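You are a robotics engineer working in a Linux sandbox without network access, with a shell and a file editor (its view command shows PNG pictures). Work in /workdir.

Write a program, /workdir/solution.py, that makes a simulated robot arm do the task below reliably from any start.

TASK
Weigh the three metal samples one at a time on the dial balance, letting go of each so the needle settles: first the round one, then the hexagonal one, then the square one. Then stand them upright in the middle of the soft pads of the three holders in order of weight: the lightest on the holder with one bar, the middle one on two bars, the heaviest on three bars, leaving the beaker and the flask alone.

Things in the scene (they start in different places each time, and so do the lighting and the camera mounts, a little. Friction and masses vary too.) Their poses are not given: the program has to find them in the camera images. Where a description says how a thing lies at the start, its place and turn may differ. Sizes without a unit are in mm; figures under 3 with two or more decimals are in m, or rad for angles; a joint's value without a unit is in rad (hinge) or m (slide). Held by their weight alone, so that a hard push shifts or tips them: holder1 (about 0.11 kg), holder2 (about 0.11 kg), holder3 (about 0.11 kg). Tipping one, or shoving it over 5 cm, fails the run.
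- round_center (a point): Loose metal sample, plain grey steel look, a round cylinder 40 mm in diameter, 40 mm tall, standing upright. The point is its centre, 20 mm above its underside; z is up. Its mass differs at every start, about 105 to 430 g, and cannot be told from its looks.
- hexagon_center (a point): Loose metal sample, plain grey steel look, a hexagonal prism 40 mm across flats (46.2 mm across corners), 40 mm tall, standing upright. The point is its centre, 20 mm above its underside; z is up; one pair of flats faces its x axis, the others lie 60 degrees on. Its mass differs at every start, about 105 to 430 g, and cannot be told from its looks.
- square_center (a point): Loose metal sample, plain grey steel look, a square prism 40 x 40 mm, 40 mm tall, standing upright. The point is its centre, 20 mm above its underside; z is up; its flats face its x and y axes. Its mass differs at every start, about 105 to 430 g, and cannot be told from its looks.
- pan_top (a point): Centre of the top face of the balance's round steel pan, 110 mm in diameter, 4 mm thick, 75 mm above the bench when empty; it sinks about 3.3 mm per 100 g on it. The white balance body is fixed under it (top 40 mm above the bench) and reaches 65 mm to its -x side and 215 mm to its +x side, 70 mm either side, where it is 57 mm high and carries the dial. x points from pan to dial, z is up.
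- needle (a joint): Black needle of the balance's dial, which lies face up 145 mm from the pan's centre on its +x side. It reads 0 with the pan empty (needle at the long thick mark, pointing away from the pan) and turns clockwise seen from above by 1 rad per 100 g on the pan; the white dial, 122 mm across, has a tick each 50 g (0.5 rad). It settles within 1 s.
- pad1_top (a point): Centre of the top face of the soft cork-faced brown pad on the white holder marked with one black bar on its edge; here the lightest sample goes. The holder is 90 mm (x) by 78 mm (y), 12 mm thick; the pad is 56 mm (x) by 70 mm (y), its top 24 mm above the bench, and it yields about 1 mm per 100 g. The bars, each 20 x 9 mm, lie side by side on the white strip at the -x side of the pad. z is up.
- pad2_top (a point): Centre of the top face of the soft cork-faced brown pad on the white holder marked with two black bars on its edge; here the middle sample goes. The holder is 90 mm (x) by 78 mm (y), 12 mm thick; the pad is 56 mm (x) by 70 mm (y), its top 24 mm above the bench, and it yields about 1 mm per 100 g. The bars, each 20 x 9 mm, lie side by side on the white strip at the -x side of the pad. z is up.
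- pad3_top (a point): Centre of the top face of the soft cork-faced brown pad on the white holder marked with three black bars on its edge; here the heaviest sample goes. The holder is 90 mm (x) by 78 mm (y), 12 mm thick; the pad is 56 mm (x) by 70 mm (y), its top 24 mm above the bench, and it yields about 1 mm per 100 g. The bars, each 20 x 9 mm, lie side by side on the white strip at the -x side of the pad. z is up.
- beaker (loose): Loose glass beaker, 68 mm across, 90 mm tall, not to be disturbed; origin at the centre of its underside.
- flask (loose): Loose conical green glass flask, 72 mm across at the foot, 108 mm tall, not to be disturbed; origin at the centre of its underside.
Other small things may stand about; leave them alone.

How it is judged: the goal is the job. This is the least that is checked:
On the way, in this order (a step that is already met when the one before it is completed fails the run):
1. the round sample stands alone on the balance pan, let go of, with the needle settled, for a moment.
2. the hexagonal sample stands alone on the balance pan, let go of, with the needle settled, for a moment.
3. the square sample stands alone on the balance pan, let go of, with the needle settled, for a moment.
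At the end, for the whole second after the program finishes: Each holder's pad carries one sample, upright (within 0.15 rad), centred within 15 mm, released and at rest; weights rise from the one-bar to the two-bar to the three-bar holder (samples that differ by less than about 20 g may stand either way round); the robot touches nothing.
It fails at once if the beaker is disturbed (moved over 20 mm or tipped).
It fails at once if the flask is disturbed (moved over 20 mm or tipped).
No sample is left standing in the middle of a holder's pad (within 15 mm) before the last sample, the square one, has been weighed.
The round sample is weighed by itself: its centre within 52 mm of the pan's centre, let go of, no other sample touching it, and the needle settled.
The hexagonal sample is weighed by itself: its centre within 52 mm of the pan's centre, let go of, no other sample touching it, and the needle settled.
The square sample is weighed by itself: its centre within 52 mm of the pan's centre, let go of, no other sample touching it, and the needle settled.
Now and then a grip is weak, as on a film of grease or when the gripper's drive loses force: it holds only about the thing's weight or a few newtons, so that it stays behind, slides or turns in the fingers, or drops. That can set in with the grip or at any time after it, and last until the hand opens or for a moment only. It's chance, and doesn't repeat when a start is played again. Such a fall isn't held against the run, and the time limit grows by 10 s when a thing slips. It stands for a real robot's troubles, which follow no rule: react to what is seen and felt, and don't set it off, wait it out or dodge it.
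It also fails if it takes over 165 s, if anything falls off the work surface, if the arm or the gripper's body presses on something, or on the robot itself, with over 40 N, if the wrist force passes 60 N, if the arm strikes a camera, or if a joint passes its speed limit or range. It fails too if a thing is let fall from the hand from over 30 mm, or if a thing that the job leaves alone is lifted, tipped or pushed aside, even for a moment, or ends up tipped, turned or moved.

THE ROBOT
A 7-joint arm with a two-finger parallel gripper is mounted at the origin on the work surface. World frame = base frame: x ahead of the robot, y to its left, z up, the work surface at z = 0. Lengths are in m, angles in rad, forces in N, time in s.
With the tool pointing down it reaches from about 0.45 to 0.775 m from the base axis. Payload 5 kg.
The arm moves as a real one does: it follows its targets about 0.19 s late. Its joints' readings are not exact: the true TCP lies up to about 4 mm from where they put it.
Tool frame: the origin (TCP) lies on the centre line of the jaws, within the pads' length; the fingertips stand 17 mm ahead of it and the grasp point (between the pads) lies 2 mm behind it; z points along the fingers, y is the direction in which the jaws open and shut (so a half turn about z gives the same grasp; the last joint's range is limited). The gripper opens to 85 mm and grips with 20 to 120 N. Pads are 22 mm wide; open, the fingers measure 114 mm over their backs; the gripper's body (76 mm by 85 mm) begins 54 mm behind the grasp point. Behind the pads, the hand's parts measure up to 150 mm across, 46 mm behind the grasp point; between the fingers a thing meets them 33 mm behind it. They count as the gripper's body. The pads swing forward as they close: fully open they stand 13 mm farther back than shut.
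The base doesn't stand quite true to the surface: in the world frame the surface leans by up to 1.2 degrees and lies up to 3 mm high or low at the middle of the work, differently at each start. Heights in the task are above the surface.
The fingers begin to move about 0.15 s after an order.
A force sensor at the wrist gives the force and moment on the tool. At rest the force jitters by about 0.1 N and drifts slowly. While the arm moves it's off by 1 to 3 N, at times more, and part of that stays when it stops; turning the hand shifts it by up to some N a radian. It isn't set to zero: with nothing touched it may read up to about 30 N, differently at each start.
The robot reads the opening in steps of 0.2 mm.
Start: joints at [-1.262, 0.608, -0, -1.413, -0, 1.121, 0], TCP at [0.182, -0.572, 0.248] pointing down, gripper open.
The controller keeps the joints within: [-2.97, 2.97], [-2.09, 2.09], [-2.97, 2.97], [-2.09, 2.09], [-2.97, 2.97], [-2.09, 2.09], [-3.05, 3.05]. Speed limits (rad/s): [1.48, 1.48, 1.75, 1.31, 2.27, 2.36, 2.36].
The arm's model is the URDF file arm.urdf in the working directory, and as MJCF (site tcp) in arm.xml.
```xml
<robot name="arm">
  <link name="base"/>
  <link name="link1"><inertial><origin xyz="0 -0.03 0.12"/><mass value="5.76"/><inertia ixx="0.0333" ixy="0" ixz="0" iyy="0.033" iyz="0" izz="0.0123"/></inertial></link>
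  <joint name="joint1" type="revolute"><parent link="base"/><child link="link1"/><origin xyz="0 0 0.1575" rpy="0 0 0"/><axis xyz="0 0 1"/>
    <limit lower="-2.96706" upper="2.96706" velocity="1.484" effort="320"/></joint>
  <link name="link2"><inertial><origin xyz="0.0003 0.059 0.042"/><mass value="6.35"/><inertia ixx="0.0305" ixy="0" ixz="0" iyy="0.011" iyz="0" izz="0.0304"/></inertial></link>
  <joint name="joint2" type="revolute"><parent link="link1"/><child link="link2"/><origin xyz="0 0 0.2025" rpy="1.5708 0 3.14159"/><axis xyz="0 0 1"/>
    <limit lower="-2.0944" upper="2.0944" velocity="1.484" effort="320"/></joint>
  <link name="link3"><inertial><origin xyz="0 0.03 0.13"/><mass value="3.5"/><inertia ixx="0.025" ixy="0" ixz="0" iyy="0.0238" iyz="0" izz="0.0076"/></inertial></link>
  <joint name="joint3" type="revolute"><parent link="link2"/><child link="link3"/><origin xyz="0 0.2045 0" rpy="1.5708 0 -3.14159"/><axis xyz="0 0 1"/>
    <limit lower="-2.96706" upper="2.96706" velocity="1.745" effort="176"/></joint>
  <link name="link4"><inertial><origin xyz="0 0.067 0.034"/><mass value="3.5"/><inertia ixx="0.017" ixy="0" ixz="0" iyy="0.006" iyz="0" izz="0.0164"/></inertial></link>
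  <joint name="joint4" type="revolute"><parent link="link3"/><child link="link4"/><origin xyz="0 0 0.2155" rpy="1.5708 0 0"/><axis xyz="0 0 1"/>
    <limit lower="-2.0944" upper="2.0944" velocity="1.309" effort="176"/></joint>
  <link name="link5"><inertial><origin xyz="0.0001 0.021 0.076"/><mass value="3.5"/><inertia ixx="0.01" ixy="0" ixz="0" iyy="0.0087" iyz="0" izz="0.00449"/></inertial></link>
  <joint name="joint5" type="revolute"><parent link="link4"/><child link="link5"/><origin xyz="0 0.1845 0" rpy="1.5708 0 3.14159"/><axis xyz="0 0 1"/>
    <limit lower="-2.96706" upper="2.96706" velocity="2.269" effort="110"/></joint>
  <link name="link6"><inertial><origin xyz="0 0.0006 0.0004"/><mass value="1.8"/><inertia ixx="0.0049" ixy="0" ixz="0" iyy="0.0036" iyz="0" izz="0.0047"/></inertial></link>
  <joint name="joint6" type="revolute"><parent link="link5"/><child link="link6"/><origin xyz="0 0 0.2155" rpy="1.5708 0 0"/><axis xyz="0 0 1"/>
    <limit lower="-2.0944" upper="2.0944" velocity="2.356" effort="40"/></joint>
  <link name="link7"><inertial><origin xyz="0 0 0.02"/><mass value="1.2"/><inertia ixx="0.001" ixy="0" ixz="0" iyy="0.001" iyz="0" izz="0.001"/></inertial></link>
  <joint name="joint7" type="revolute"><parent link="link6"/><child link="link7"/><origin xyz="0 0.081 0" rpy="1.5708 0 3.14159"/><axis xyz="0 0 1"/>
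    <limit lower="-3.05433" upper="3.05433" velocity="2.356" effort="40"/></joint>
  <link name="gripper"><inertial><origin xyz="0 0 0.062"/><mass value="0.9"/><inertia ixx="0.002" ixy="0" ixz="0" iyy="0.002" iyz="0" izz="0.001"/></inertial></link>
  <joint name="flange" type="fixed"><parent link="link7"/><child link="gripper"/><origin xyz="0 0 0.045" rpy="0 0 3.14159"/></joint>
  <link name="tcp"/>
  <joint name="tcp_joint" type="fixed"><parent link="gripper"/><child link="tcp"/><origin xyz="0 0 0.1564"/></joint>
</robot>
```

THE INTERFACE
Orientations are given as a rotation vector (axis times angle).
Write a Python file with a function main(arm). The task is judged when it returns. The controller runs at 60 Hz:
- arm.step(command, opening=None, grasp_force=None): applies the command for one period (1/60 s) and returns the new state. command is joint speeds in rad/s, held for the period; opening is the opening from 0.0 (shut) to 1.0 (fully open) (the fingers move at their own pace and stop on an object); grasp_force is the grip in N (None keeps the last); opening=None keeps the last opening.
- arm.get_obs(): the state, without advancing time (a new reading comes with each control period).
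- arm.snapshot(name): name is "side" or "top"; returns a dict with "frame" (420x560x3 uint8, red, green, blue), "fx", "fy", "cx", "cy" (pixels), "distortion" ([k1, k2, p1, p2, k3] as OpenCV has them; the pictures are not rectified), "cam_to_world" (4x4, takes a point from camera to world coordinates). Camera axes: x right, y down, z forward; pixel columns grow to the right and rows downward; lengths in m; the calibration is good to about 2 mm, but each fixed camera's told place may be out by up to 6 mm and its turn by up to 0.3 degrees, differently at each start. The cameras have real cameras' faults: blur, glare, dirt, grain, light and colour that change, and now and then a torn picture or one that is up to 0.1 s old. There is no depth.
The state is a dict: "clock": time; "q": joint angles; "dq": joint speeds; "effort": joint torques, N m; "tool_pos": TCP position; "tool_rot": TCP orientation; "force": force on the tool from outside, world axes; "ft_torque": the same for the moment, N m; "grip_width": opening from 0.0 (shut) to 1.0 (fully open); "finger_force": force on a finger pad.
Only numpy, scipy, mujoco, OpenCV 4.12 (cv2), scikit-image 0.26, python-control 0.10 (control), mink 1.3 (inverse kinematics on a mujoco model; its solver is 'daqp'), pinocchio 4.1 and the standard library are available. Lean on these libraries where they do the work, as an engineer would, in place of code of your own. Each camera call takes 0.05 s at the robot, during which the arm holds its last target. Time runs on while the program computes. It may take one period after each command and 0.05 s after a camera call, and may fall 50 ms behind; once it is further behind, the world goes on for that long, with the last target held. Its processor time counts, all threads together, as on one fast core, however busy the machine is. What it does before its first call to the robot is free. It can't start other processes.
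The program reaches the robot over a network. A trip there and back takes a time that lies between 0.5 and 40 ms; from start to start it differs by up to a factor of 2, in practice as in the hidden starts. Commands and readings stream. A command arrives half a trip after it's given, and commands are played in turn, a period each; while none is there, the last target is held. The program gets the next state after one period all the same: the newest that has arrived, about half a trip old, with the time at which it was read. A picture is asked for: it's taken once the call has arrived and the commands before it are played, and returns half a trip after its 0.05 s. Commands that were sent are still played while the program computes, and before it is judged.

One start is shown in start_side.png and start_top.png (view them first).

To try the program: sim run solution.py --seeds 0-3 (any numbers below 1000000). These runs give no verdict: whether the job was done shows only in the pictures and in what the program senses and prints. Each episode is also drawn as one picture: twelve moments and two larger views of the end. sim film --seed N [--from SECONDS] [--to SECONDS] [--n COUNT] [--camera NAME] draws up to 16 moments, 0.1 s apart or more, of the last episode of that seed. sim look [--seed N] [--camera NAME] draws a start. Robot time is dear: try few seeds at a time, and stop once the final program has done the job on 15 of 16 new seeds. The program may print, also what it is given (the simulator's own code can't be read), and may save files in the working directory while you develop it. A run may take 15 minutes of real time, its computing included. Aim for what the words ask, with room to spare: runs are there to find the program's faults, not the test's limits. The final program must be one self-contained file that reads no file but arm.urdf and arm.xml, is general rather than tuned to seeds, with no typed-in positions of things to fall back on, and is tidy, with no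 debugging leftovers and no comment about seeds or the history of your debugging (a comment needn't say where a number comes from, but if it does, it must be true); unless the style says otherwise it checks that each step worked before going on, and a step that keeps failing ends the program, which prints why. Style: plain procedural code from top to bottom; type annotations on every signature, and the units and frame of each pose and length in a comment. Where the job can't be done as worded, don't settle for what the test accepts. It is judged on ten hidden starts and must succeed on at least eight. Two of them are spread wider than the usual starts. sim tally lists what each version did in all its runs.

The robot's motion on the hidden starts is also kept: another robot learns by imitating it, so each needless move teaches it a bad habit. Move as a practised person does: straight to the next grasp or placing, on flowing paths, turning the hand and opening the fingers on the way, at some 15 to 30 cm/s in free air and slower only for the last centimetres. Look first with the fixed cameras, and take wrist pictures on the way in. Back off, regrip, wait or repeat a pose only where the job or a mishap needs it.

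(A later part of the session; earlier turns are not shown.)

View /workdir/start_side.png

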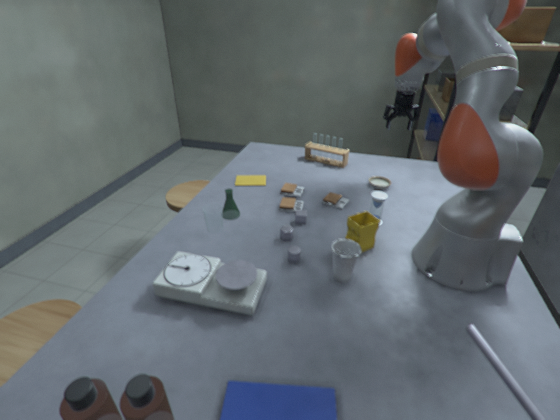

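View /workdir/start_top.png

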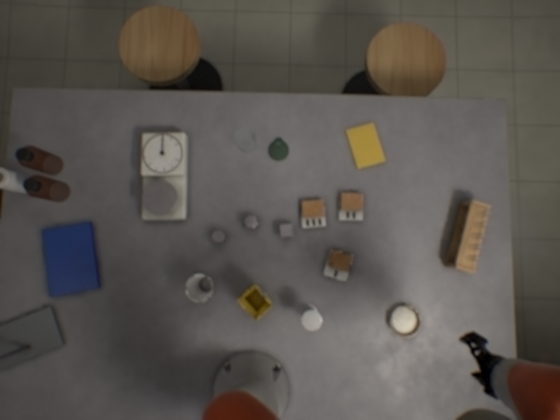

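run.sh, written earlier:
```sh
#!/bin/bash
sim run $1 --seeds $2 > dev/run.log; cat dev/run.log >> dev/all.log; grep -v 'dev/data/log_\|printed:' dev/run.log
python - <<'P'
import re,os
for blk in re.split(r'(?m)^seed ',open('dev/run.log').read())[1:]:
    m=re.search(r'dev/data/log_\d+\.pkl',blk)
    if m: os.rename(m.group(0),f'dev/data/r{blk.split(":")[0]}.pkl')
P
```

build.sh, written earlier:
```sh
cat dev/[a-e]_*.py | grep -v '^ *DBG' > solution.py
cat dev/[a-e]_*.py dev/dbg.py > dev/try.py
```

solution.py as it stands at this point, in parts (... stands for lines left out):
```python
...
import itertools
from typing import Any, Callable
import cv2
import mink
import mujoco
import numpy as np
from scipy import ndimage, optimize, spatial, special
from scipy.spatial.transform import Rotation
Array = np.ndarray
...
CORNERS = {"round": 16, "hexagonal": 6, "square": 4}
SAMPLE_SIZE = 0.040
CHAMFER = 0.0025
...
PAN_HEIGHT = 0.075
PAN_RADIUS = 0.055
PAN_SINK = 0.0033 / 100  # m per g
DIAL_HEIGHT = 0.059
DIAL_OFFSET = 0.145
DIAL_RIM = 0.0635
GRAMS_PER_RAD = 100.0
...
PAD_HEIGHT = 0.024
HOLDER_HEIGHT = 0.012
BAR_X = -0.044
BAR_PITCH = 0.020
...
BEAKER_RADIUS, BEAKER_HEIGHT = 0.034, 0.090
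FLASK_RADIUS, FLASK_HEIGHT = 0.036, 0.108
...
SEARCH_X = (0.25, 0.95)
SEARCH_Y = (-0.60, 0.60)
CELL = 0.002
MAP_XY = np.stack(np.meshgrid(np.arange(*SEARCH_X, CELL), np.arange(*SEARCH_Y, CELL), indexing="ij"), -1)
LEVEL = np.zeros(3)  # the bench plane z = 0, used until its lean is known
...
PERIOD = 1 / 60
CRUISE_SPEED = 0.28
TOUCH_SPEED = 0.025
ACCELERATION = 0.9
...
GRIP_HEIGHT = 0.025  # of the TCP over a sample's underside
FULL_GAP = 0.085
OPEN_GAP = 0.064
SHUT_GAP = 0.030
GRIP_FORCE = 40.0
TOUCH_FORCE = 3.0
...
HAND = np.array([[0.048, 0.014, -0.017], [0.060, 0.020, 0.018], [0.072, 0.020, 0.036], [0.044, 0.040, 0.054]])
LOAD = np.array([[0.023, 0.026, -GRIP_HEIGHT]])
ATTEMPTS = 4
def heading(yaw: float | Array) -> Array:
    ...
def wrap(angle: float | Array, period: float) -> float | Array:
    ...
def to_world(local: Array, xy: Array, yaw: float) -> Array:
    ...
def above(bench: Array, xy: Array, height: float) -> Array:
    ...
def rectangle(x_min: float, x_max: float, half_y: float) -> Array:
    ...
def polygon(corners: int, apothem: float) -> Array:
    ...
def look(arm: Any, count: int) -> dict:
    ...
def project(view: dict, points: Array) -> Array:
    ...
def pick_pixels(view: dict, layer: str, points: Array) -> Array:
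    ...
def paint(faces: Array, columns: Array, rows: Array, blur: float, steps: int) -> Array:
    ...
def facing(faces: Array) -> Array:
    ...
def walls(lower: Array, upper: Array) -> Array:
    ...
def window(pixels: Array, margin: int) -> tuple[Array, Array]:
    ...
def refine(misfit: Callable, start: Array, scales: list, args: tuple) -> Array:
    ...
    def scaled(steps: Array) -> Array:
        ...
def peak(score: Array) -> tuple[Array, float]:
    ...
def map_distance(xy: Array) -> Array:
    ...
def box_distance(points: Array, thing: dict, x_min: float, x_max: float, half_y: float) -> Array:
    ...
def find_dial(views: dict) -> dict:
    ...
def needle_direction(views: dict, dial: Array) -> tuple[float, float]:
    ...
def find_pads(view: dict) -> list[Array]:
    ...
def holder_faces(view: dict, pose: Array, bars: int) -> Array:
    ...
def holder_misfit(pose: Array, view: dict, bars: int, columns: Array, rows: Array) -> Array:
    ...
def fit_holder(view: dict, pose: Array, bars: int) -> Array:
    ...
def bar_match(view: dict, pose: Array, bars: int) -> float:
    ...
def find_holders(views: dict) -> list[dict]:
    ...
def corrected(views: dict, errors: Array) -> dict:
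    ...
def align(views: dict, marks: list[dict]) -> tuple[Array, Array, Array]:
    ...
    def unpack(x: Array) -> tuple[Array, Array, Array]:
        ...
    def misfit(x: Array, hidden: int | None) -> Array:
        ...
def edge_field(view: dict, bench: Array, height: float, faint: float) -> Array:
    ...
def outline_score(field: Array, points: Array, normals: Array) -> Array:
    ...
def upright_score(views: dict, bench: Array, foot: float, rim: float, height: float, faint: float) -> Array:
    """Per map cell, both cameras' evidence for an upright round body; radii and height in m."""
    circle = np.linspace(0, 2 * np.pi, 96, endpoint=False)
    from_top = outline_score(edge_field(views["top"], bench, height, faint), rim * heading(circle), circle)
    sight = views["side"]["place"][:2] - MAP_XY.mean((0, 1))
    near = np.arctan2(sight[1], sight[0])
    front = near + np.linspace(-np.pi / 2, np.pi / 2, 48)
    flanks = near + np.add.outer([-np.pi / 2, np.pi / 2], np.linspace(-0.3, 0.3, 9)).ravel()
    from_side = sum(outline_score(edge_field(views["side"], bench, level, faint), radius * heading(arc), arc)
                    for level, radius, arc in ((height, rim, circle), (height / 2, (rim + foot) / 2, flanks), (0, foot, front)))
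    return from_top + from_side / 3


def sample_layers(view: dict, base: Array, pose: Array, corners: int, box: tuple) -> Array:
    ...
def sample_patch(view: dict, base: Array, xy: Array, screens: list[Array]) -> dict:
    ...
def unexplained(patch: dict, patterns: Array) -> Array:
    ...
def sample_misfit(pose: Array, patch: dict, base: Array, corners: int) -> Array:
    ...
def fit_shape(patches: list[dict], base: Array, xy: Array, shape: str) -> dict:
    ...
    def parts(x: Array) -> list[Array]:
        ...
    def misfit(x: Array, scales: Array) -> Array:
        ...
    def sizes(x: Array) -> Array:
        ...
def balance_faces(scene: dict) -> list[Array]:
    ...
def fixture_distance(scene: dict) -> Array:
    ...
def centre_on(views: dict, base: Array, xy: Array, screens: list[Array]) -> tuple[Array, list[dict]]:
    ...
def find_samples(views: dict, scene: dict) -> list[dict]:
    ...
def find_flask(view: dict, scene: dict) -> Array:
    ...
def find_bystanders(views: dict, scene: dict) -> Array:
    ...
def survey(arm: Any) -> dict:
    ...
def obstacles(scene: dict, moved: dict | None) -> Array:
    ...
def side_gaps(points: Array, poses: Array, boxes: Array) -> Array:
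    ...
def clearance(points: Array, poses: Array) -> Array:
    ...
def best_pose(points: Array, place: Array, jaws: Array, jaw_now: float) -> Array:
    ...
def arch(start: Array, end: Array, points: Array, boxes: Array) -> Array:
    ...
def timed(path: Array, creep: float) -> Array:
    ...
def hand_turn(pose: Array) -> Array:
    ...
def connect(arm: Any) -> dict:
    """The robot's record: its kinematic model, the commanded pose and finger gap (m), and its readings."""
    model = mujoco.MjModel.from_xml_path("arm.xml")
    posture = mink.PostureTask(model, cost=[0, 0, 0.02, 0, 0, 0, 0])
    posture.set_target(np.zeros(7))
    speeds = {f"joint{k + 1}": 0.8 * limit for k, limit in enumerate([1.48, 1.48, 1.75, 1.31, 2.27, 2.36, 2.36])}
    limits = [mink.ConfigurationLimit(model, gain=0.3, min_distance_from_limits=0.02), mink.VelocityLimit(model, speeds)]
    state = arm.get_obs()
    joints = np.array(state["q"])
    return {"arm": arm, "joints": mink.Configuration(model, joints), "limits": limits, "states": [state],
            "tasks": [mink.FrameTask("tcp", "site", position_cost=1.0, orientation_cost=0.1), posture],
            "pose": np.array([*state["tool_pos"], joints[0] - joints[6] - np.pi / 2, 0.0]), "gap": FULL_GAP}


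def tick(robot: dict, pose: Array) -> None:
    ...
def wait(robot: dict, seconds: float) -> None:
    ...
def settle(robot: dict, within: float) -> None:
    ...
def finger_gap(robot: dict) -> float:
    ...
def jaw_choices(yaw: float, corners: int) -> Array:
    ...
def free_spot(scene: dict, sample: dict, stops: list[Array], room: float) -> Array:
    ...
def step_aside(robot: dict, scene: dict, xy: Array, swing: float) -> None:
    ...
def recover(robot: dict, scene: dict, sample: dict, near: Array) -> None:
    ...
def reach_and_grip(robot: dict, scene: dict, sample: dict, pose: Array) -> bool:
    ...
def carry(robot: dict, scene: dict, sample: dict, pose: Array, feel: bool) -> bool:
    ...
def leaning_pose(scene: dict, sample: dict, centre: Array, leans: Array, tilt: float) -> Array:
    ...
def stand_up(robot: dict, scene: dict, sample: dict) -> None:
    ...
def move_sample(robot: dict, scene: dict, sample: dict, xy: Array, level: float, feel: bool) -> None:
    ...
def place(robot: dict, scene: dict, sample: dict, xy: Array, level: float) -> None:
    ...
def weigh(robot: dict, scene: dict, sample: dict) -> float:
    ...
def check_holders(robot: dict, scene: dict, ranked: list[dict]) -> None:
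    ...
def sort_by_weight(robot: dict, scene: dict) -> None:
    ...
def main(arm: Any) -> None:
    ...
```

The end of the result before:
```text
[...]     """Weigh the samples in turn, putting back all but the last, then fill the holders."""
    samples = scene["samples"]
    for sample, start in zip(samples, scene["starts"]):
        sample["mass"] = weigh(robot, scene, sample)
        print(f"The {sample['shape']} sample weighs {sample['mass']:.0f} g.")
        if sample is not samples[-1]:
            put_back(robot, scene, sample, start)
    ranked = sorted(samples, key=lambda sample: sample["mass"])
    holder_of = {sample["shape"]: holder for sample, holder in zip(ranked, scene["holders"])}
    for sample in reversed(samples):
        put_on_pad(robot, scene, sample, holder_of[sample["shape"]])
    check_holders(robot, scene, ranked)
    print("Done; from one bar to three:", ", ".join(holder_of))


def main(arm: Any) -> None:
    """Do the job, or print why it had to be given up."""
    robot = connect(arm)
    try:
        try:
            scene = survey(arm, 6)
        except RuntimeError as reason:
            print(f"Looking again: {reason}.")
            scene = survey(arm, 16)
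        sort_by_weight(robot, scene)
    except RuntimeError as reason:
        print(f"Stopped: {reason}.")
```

```bash
cd /workdir; sed -n 407p solution.py; python - <<'E'
exec(open('dev/ed.py').read())
f='dev/d_move.py'
rep(f,'[0.0, 0.035 * low_end]','[0.0, 0.042 * low_end]')
rep(f,'min_distance_from_limits=0.02), mink','min_distance_from_limits=0.02),\n              mink')
setfn(f,'grip','''
def grip(robot: dict) -> bool:
    """Shut the fingers until they stop; whether they then press firmly on a sample."""
    robot["gap"] = SHUT_GAP
    for _ in range(60):
        wait(robot, PERIOD)
        gaps = [state["grip_width"] * FULL_GAP for state in robot["states"][-5:]]
        if max(gaps) < HELD_GAP[1] and np.ptp(gaps) < 0.0002:
            break
    return holding(robot) and robot["states"][-1]["finger_force"] > GRIP_FORCE / 2
''')
rep('dev/c_samp.py','''    from_side = sum(''','''    arcs = ((height, rim, circle), (height / 2, (rim + foot) / 2, flanks), (0, foot, front))
    from_side = sum(''')
rep('dev/c_samp.py','arc in ((height, rim, circle), (height / 2, (rim + foot) / 2, flanks), (0, foot, front)))','arc in arcs)')
E
sh dev/build.sh; awk 'length>120{print FILENAME": "FNR}' solution.py
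cat > dev/sum.py <<'E'
import re
for b in re.split(r'(?m)^seed ',open('dev/run.log').read())[1:]:
    if 'drawn' in b.split('\n')[0]: continue
    print('seed',b.split('\n')[0],re.search(r'\{.*\}',b).group(0))
    print('  ',re.search(r'samples.*',b).group(0))
    print('   grips',[(s[0],g,c) for s,g,c in re.findall(r'grip (\w+) ([\d.]+) .*\] \[(.*)\]',b)].__repr__().replace("'",''))
    print('   felt',re.findall(r'felt .*\] (\S+)',b),'pan',re.findall(r'read (\S+)',b),'g',re.findall(r'weighs (\d+)',b),'touch',re.findall(r'over (\S+)',b),'pad',re.findall(r'pad .*\] \S+ (\[.*\])',b))
    for l in b.split('\n'):
        if re.search('lost|again|Stopp|Error|weak|corners|could not|side;|Done',l): print(l[:260])
E
dev/run.sh dev/try.py 100-109 >/dev/null; python dev/sum.py
```

```text
                    for level, radius, arc in ((height, rim, circle), (height / 2, (rim + foot) / 2, flanks), (0, foot, front)))
seed 100: ran (57.79 s, 2.36 s of it while the program computed) {'wrist_N': 5.4, 'joint_speed': 0.77}
   samples [[2.45, 2.27, 2.02], [2.12, 2.27, 1.89], [1.57, 1.56, 1.99]] [0 1 2]
   grips [(r, 39.2, 0.045), (r, 39.2, 0.148), (h, 39.6, 0.035), (h, 39.5, 0.008), (s, 39.6, 0.031), (s, 39.5, 0.008), (h, 39.6, 0.036), (r, 39.2, 0.072)]
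   felt ['0.5', '-0.6', '-1.1'] pan ['75.6', '75.4', '76.3'] g ['128', '271', '279'] touch ['0.04', '-3.7', '-4.0', '-3.0'] pad ['[-1.9 -1.9]', '[-4.3  4.8]', '[1.2 0.7]']
    Done; from one bar to three: round, hexagonal, square
seed 101: ran (56.48 s, 2.33 s of it while the program computed) {'wrist_N': 8.38, 'joint_speed': 0.62}
   samples [[2.51, 2.34, 2.16], [2.14, 2.25, 1.87], [1.44, 1.45, 1.96]] [0 1 2]
   grips [(r, 39.3, 0.038), (r, 39.2, 0.008), (h, 39.6, 0.039), (h, 39.6, 0.007), (s, 39.8, 0.059), (s, 39.6, 0.009), (h, 39.6, 0.039), (r, 39.3, 0.04)]
   felt ['0.2', '1.3', '-0.3'] pan ['73.6', '71.7', '74.4'] g ['267', '388', '327'] touch ['0.04', '-3.4', '-1.2', '-2.1'] pad ['[-1.   0.8]', '[1.5 5. ]', '[-1.1  3.6]']
    Done; from one bar to three: round, square, hexagonal
seed 102: ran (61.66 s, 2.45 s of it while the program computed) {'wrist_N': 9.15, 'joint_speed': 0.67}
   samples [[3.05, 2.76, 2.35], [2.55, 2.8, 2.24], [1.78, 1.8, 2.18]] [0 1 2]
   grips [(r, 39.2, 0.041), (r, 39.2, 0.041), (r, 39.2, 0.041), (r, 39.0, 0.009), (h, 39.6, 0.022), (h, 39.5, 0.009), (s, 39.5, 0.038), (s, 39.5, 0.008), (h, 39.5, 0.031), (r, 39.2, 0.059)]
   felt ['0.0', '2.1', '0.7'] pan ['75.1', '74.8', '74.8'] g ['187', '149', '294'] touch ['0.04', '-3.9', '-2.8', '-2.2'] pad ['[2.8 3. ]', '[3.6 8.7]', '[ 3.2 -1.7]']
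    7.7 lost [ 0.475 -0.012  0.059] [0.001 0.003 0.032]
    10.3 lost [ 0.475 -0.012  0.059] [0.001 0.003 0.032]
    Done; from one bar to three: hexagonal, round, square
seed 103: stopped at 32.62 s: the force at the wrist passed 60 N (32.62 s, 1.82 s of it while the program computed) {'wrist_N': 65.53, 'joint_speed': 0.43}
   samples [[2.06, 2.15, 1.86], [1.98, 1.86, 1.59], [1.52, 1.52, 2.03]] [1 0 2]
   grips [(r, 38.9, 0.039), (r, 38.7, 0.009), (h, 39.6, 0.077), (h, 39.5, 0.077), (h, 39.3, 0.008)]
   felt ['0.4', '1.3'] pan ['74.2', '73.7'] g ['316', '196'] touch ['0.04', 'None'] pad []
    19.2 lost [ 0.605 -0.095  0.058] [-0.     0.003  0.033]
seed 104: ran (57.84 s, 2.23 s of it while the program computed) {'wrist_N': 16.91, 'joint_speed': 0.71}
   samples [[2.51, 2.34, 2.09], [2.18, 2.31, 1.83], [1.68, 1.6, 2.18]] [0 1 2]
   grips [(r, 39.2, 0.052), (r, 39.2, 0.008), (h, 39.5, 0.022), (h, 39.3, 0.006), (s, 39.6, 0.056), (s, 39.5, 0.121), (h, 39.5, 0.029), (r, 39.2, 0.058)]
   felt ['-0.2', '-3.8', '0.0'] pan ['75.1', '79.2', '74.9'] g ['276', '378', '140'] touch ['0.04', '2.7', '1.4', '-5.6', '-2.2', '-4.0'] pad ['[-0.7  1. ]', '[-2.5  0.2]', '[-2.9  5.3]']
    Done; from one bar to three: square, round, hexagonal
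seed 105: ran (66.24 s, 3.47 s of it while the program computed) {'wrist_N': 6.51, 'joint_speed': 0.61}
   samples [[2.55, 2.33, 2.09], [2.15, 2.3, 1.85], [1.36, 1.35, 1.91], [1.34, 1.31, 1.25]] [0 1 2]
   grips [(r, 39.3, 0.029), (r, 39.2, 0.009), (r, 39.2, 0.008), (h, 39.6, 0.044), (h, 39.5, 0.007), (s, 39.6, 0.035), (s, 39.6, 0.008), (h, 39.6, 0.045), (r, 39.3, 0.048)]
   felt ['0.2', '-3.3', '1.1', '0.0'] pan ['74.5', '74.7', '74.5'] g ['318', '179', '191'] touch ['0.04', '-2.9', '0.4', '-2.2'] pad ['[-0.2  0.3]', '[-3.   0.7]', '[-2.2  2.4]']
    14.4 lost [0.577 0.32  0.127] [-0.    -0.012  0.037]
    18.3 again [(array([0.575, 0.331]), 0.06448875457986415, False, 0.28, 0.88), (array([0.577, 0.332]), 0.06448875457986415, True, 0.28, 0.7)]
    Done; from one bar to three: hexagonal, square, round
seed 106: ran (55.61 s, 2.47 s of it while the program computed) {'wrist_N': 11.74, 'joint_speed': 0.72}
   samples [[2.59, 2.41, 2.22], [2.38, 2.5, 2.2], [1.89, 1.82, 2.24]] [0 1 2]
   grips [(r, 39.3, 0.009), (r, 39.2, 0.009), (h, 39.9, 0.029), (h, 39.6, 0.007), (s, 39.8, 0.025), (s, 39.6, 0.009), (h, 39.8, 0.029), (r, 39.3, 0.029)]
   felt ['-0.2', '0.0', '0.1'] pan ['76.7', '76.3', '76.5'] g ['390', '188', '396'] touch ['0.04', '-5.4', '-2.8', '-3.2'] pad ['[-0.1  0.7]', '[-3.1  1.5]', '[0.8 4. ]']
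    Done; from one bar to three: hexagonal, round, square
seed 107: ran (58.88 s, 2.61 s of it while the program computed) {'wrist_N': 19.03, 'joint_speed': 0.69}
   samples [[2.45, 2.29, 1.97], [1.89, 2.06, 1.68], [1.52, 1.49, 1.98]] [0 1 2]
   grips [(r, 39.2, 0.05), (r, 39.2, 0.007), (h, 39.5, 0.043), (h, 39.5, 0.007), (s, 39.6, 0.051), (s, 39.5, 0.007), (h, 39.5, 0.028), (r, 39.3, 0.038)]
   felt ['0.8', '0.7', '-2.7'] pan ['77.6', '76.5', '75.0'] g ['423', '244', '163'] touch ['0.04', '2.9', '4.9', '-5.4', '-3.3', '-3.4'] pad ['[ 0.6 -4.3]', '[ 0.7 -2.3]', '[-4.4  0.8]']
    Done; from one bar to three: square, hexagonal, round
seed 108: ran (57.23 s, 2.05 s of it while the program computed) {'wrist_N': 8.29, 'joint_speed': 0.67}
   samples [[2.29, 2.45, 2.02], [2.09, 2.09, 2.6], [2.16, 2.03, 1.76]] [2 0 1]
   grips [(r, 39.3, 0.024), (r, 39.2, 0.008), (h, 39.8, 0.028), (h, 39.6, 0.008), (s, 39.8, 0.017), (s, 39.6, 0.007), (h, 39.8, 0.073), (r, 39.5, 0.06)]
   felt ['0.3', '0.1', '5.4'] pan ['74.8', '74.4', '73.0'] g ['405', '221', '139'] touch ['0.04', '-2.9', '-2.7', '-1.0'] pad ['[ 0.6 -2.8]', '[-0.8  3.8]', '[-1.  2.]']
    Done; from one bar to three: square, hexagonal, round
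seed 109: ran (58.73 s, 2.48 s of it while the program computed) {'wrist_N': 8.69, 'joint_speed': 0.79}
   samples [[2.63, 2.43, 2.18], [2.24, 2.5, 2.07], [1.51, 1.53, 2.09]] [0 1 2]
   grips [(r, 39.3, 0.021), (r, 39.2, 0.007), (h, 39.6, 0.036), (h, 39.5, 0.007), (s, 39.8, 0.023), (s, 39.6, 0.007), (h, 39.8, 0.052), (r, 39.5, 0.054)]
   felt ['-1.1', '-1.8', '-0.6'] pan ['72.9', '72.9', '72.2'] g ['410', '202', '112'] touch ['0.04', '-3.2', '0.5', '5.0'] pad ['[-1.  13.7]', '[-0.7 -1.7]', '[-2.4 -2.3]']
    Done; from one bar to three: square, hexagonal, round
```

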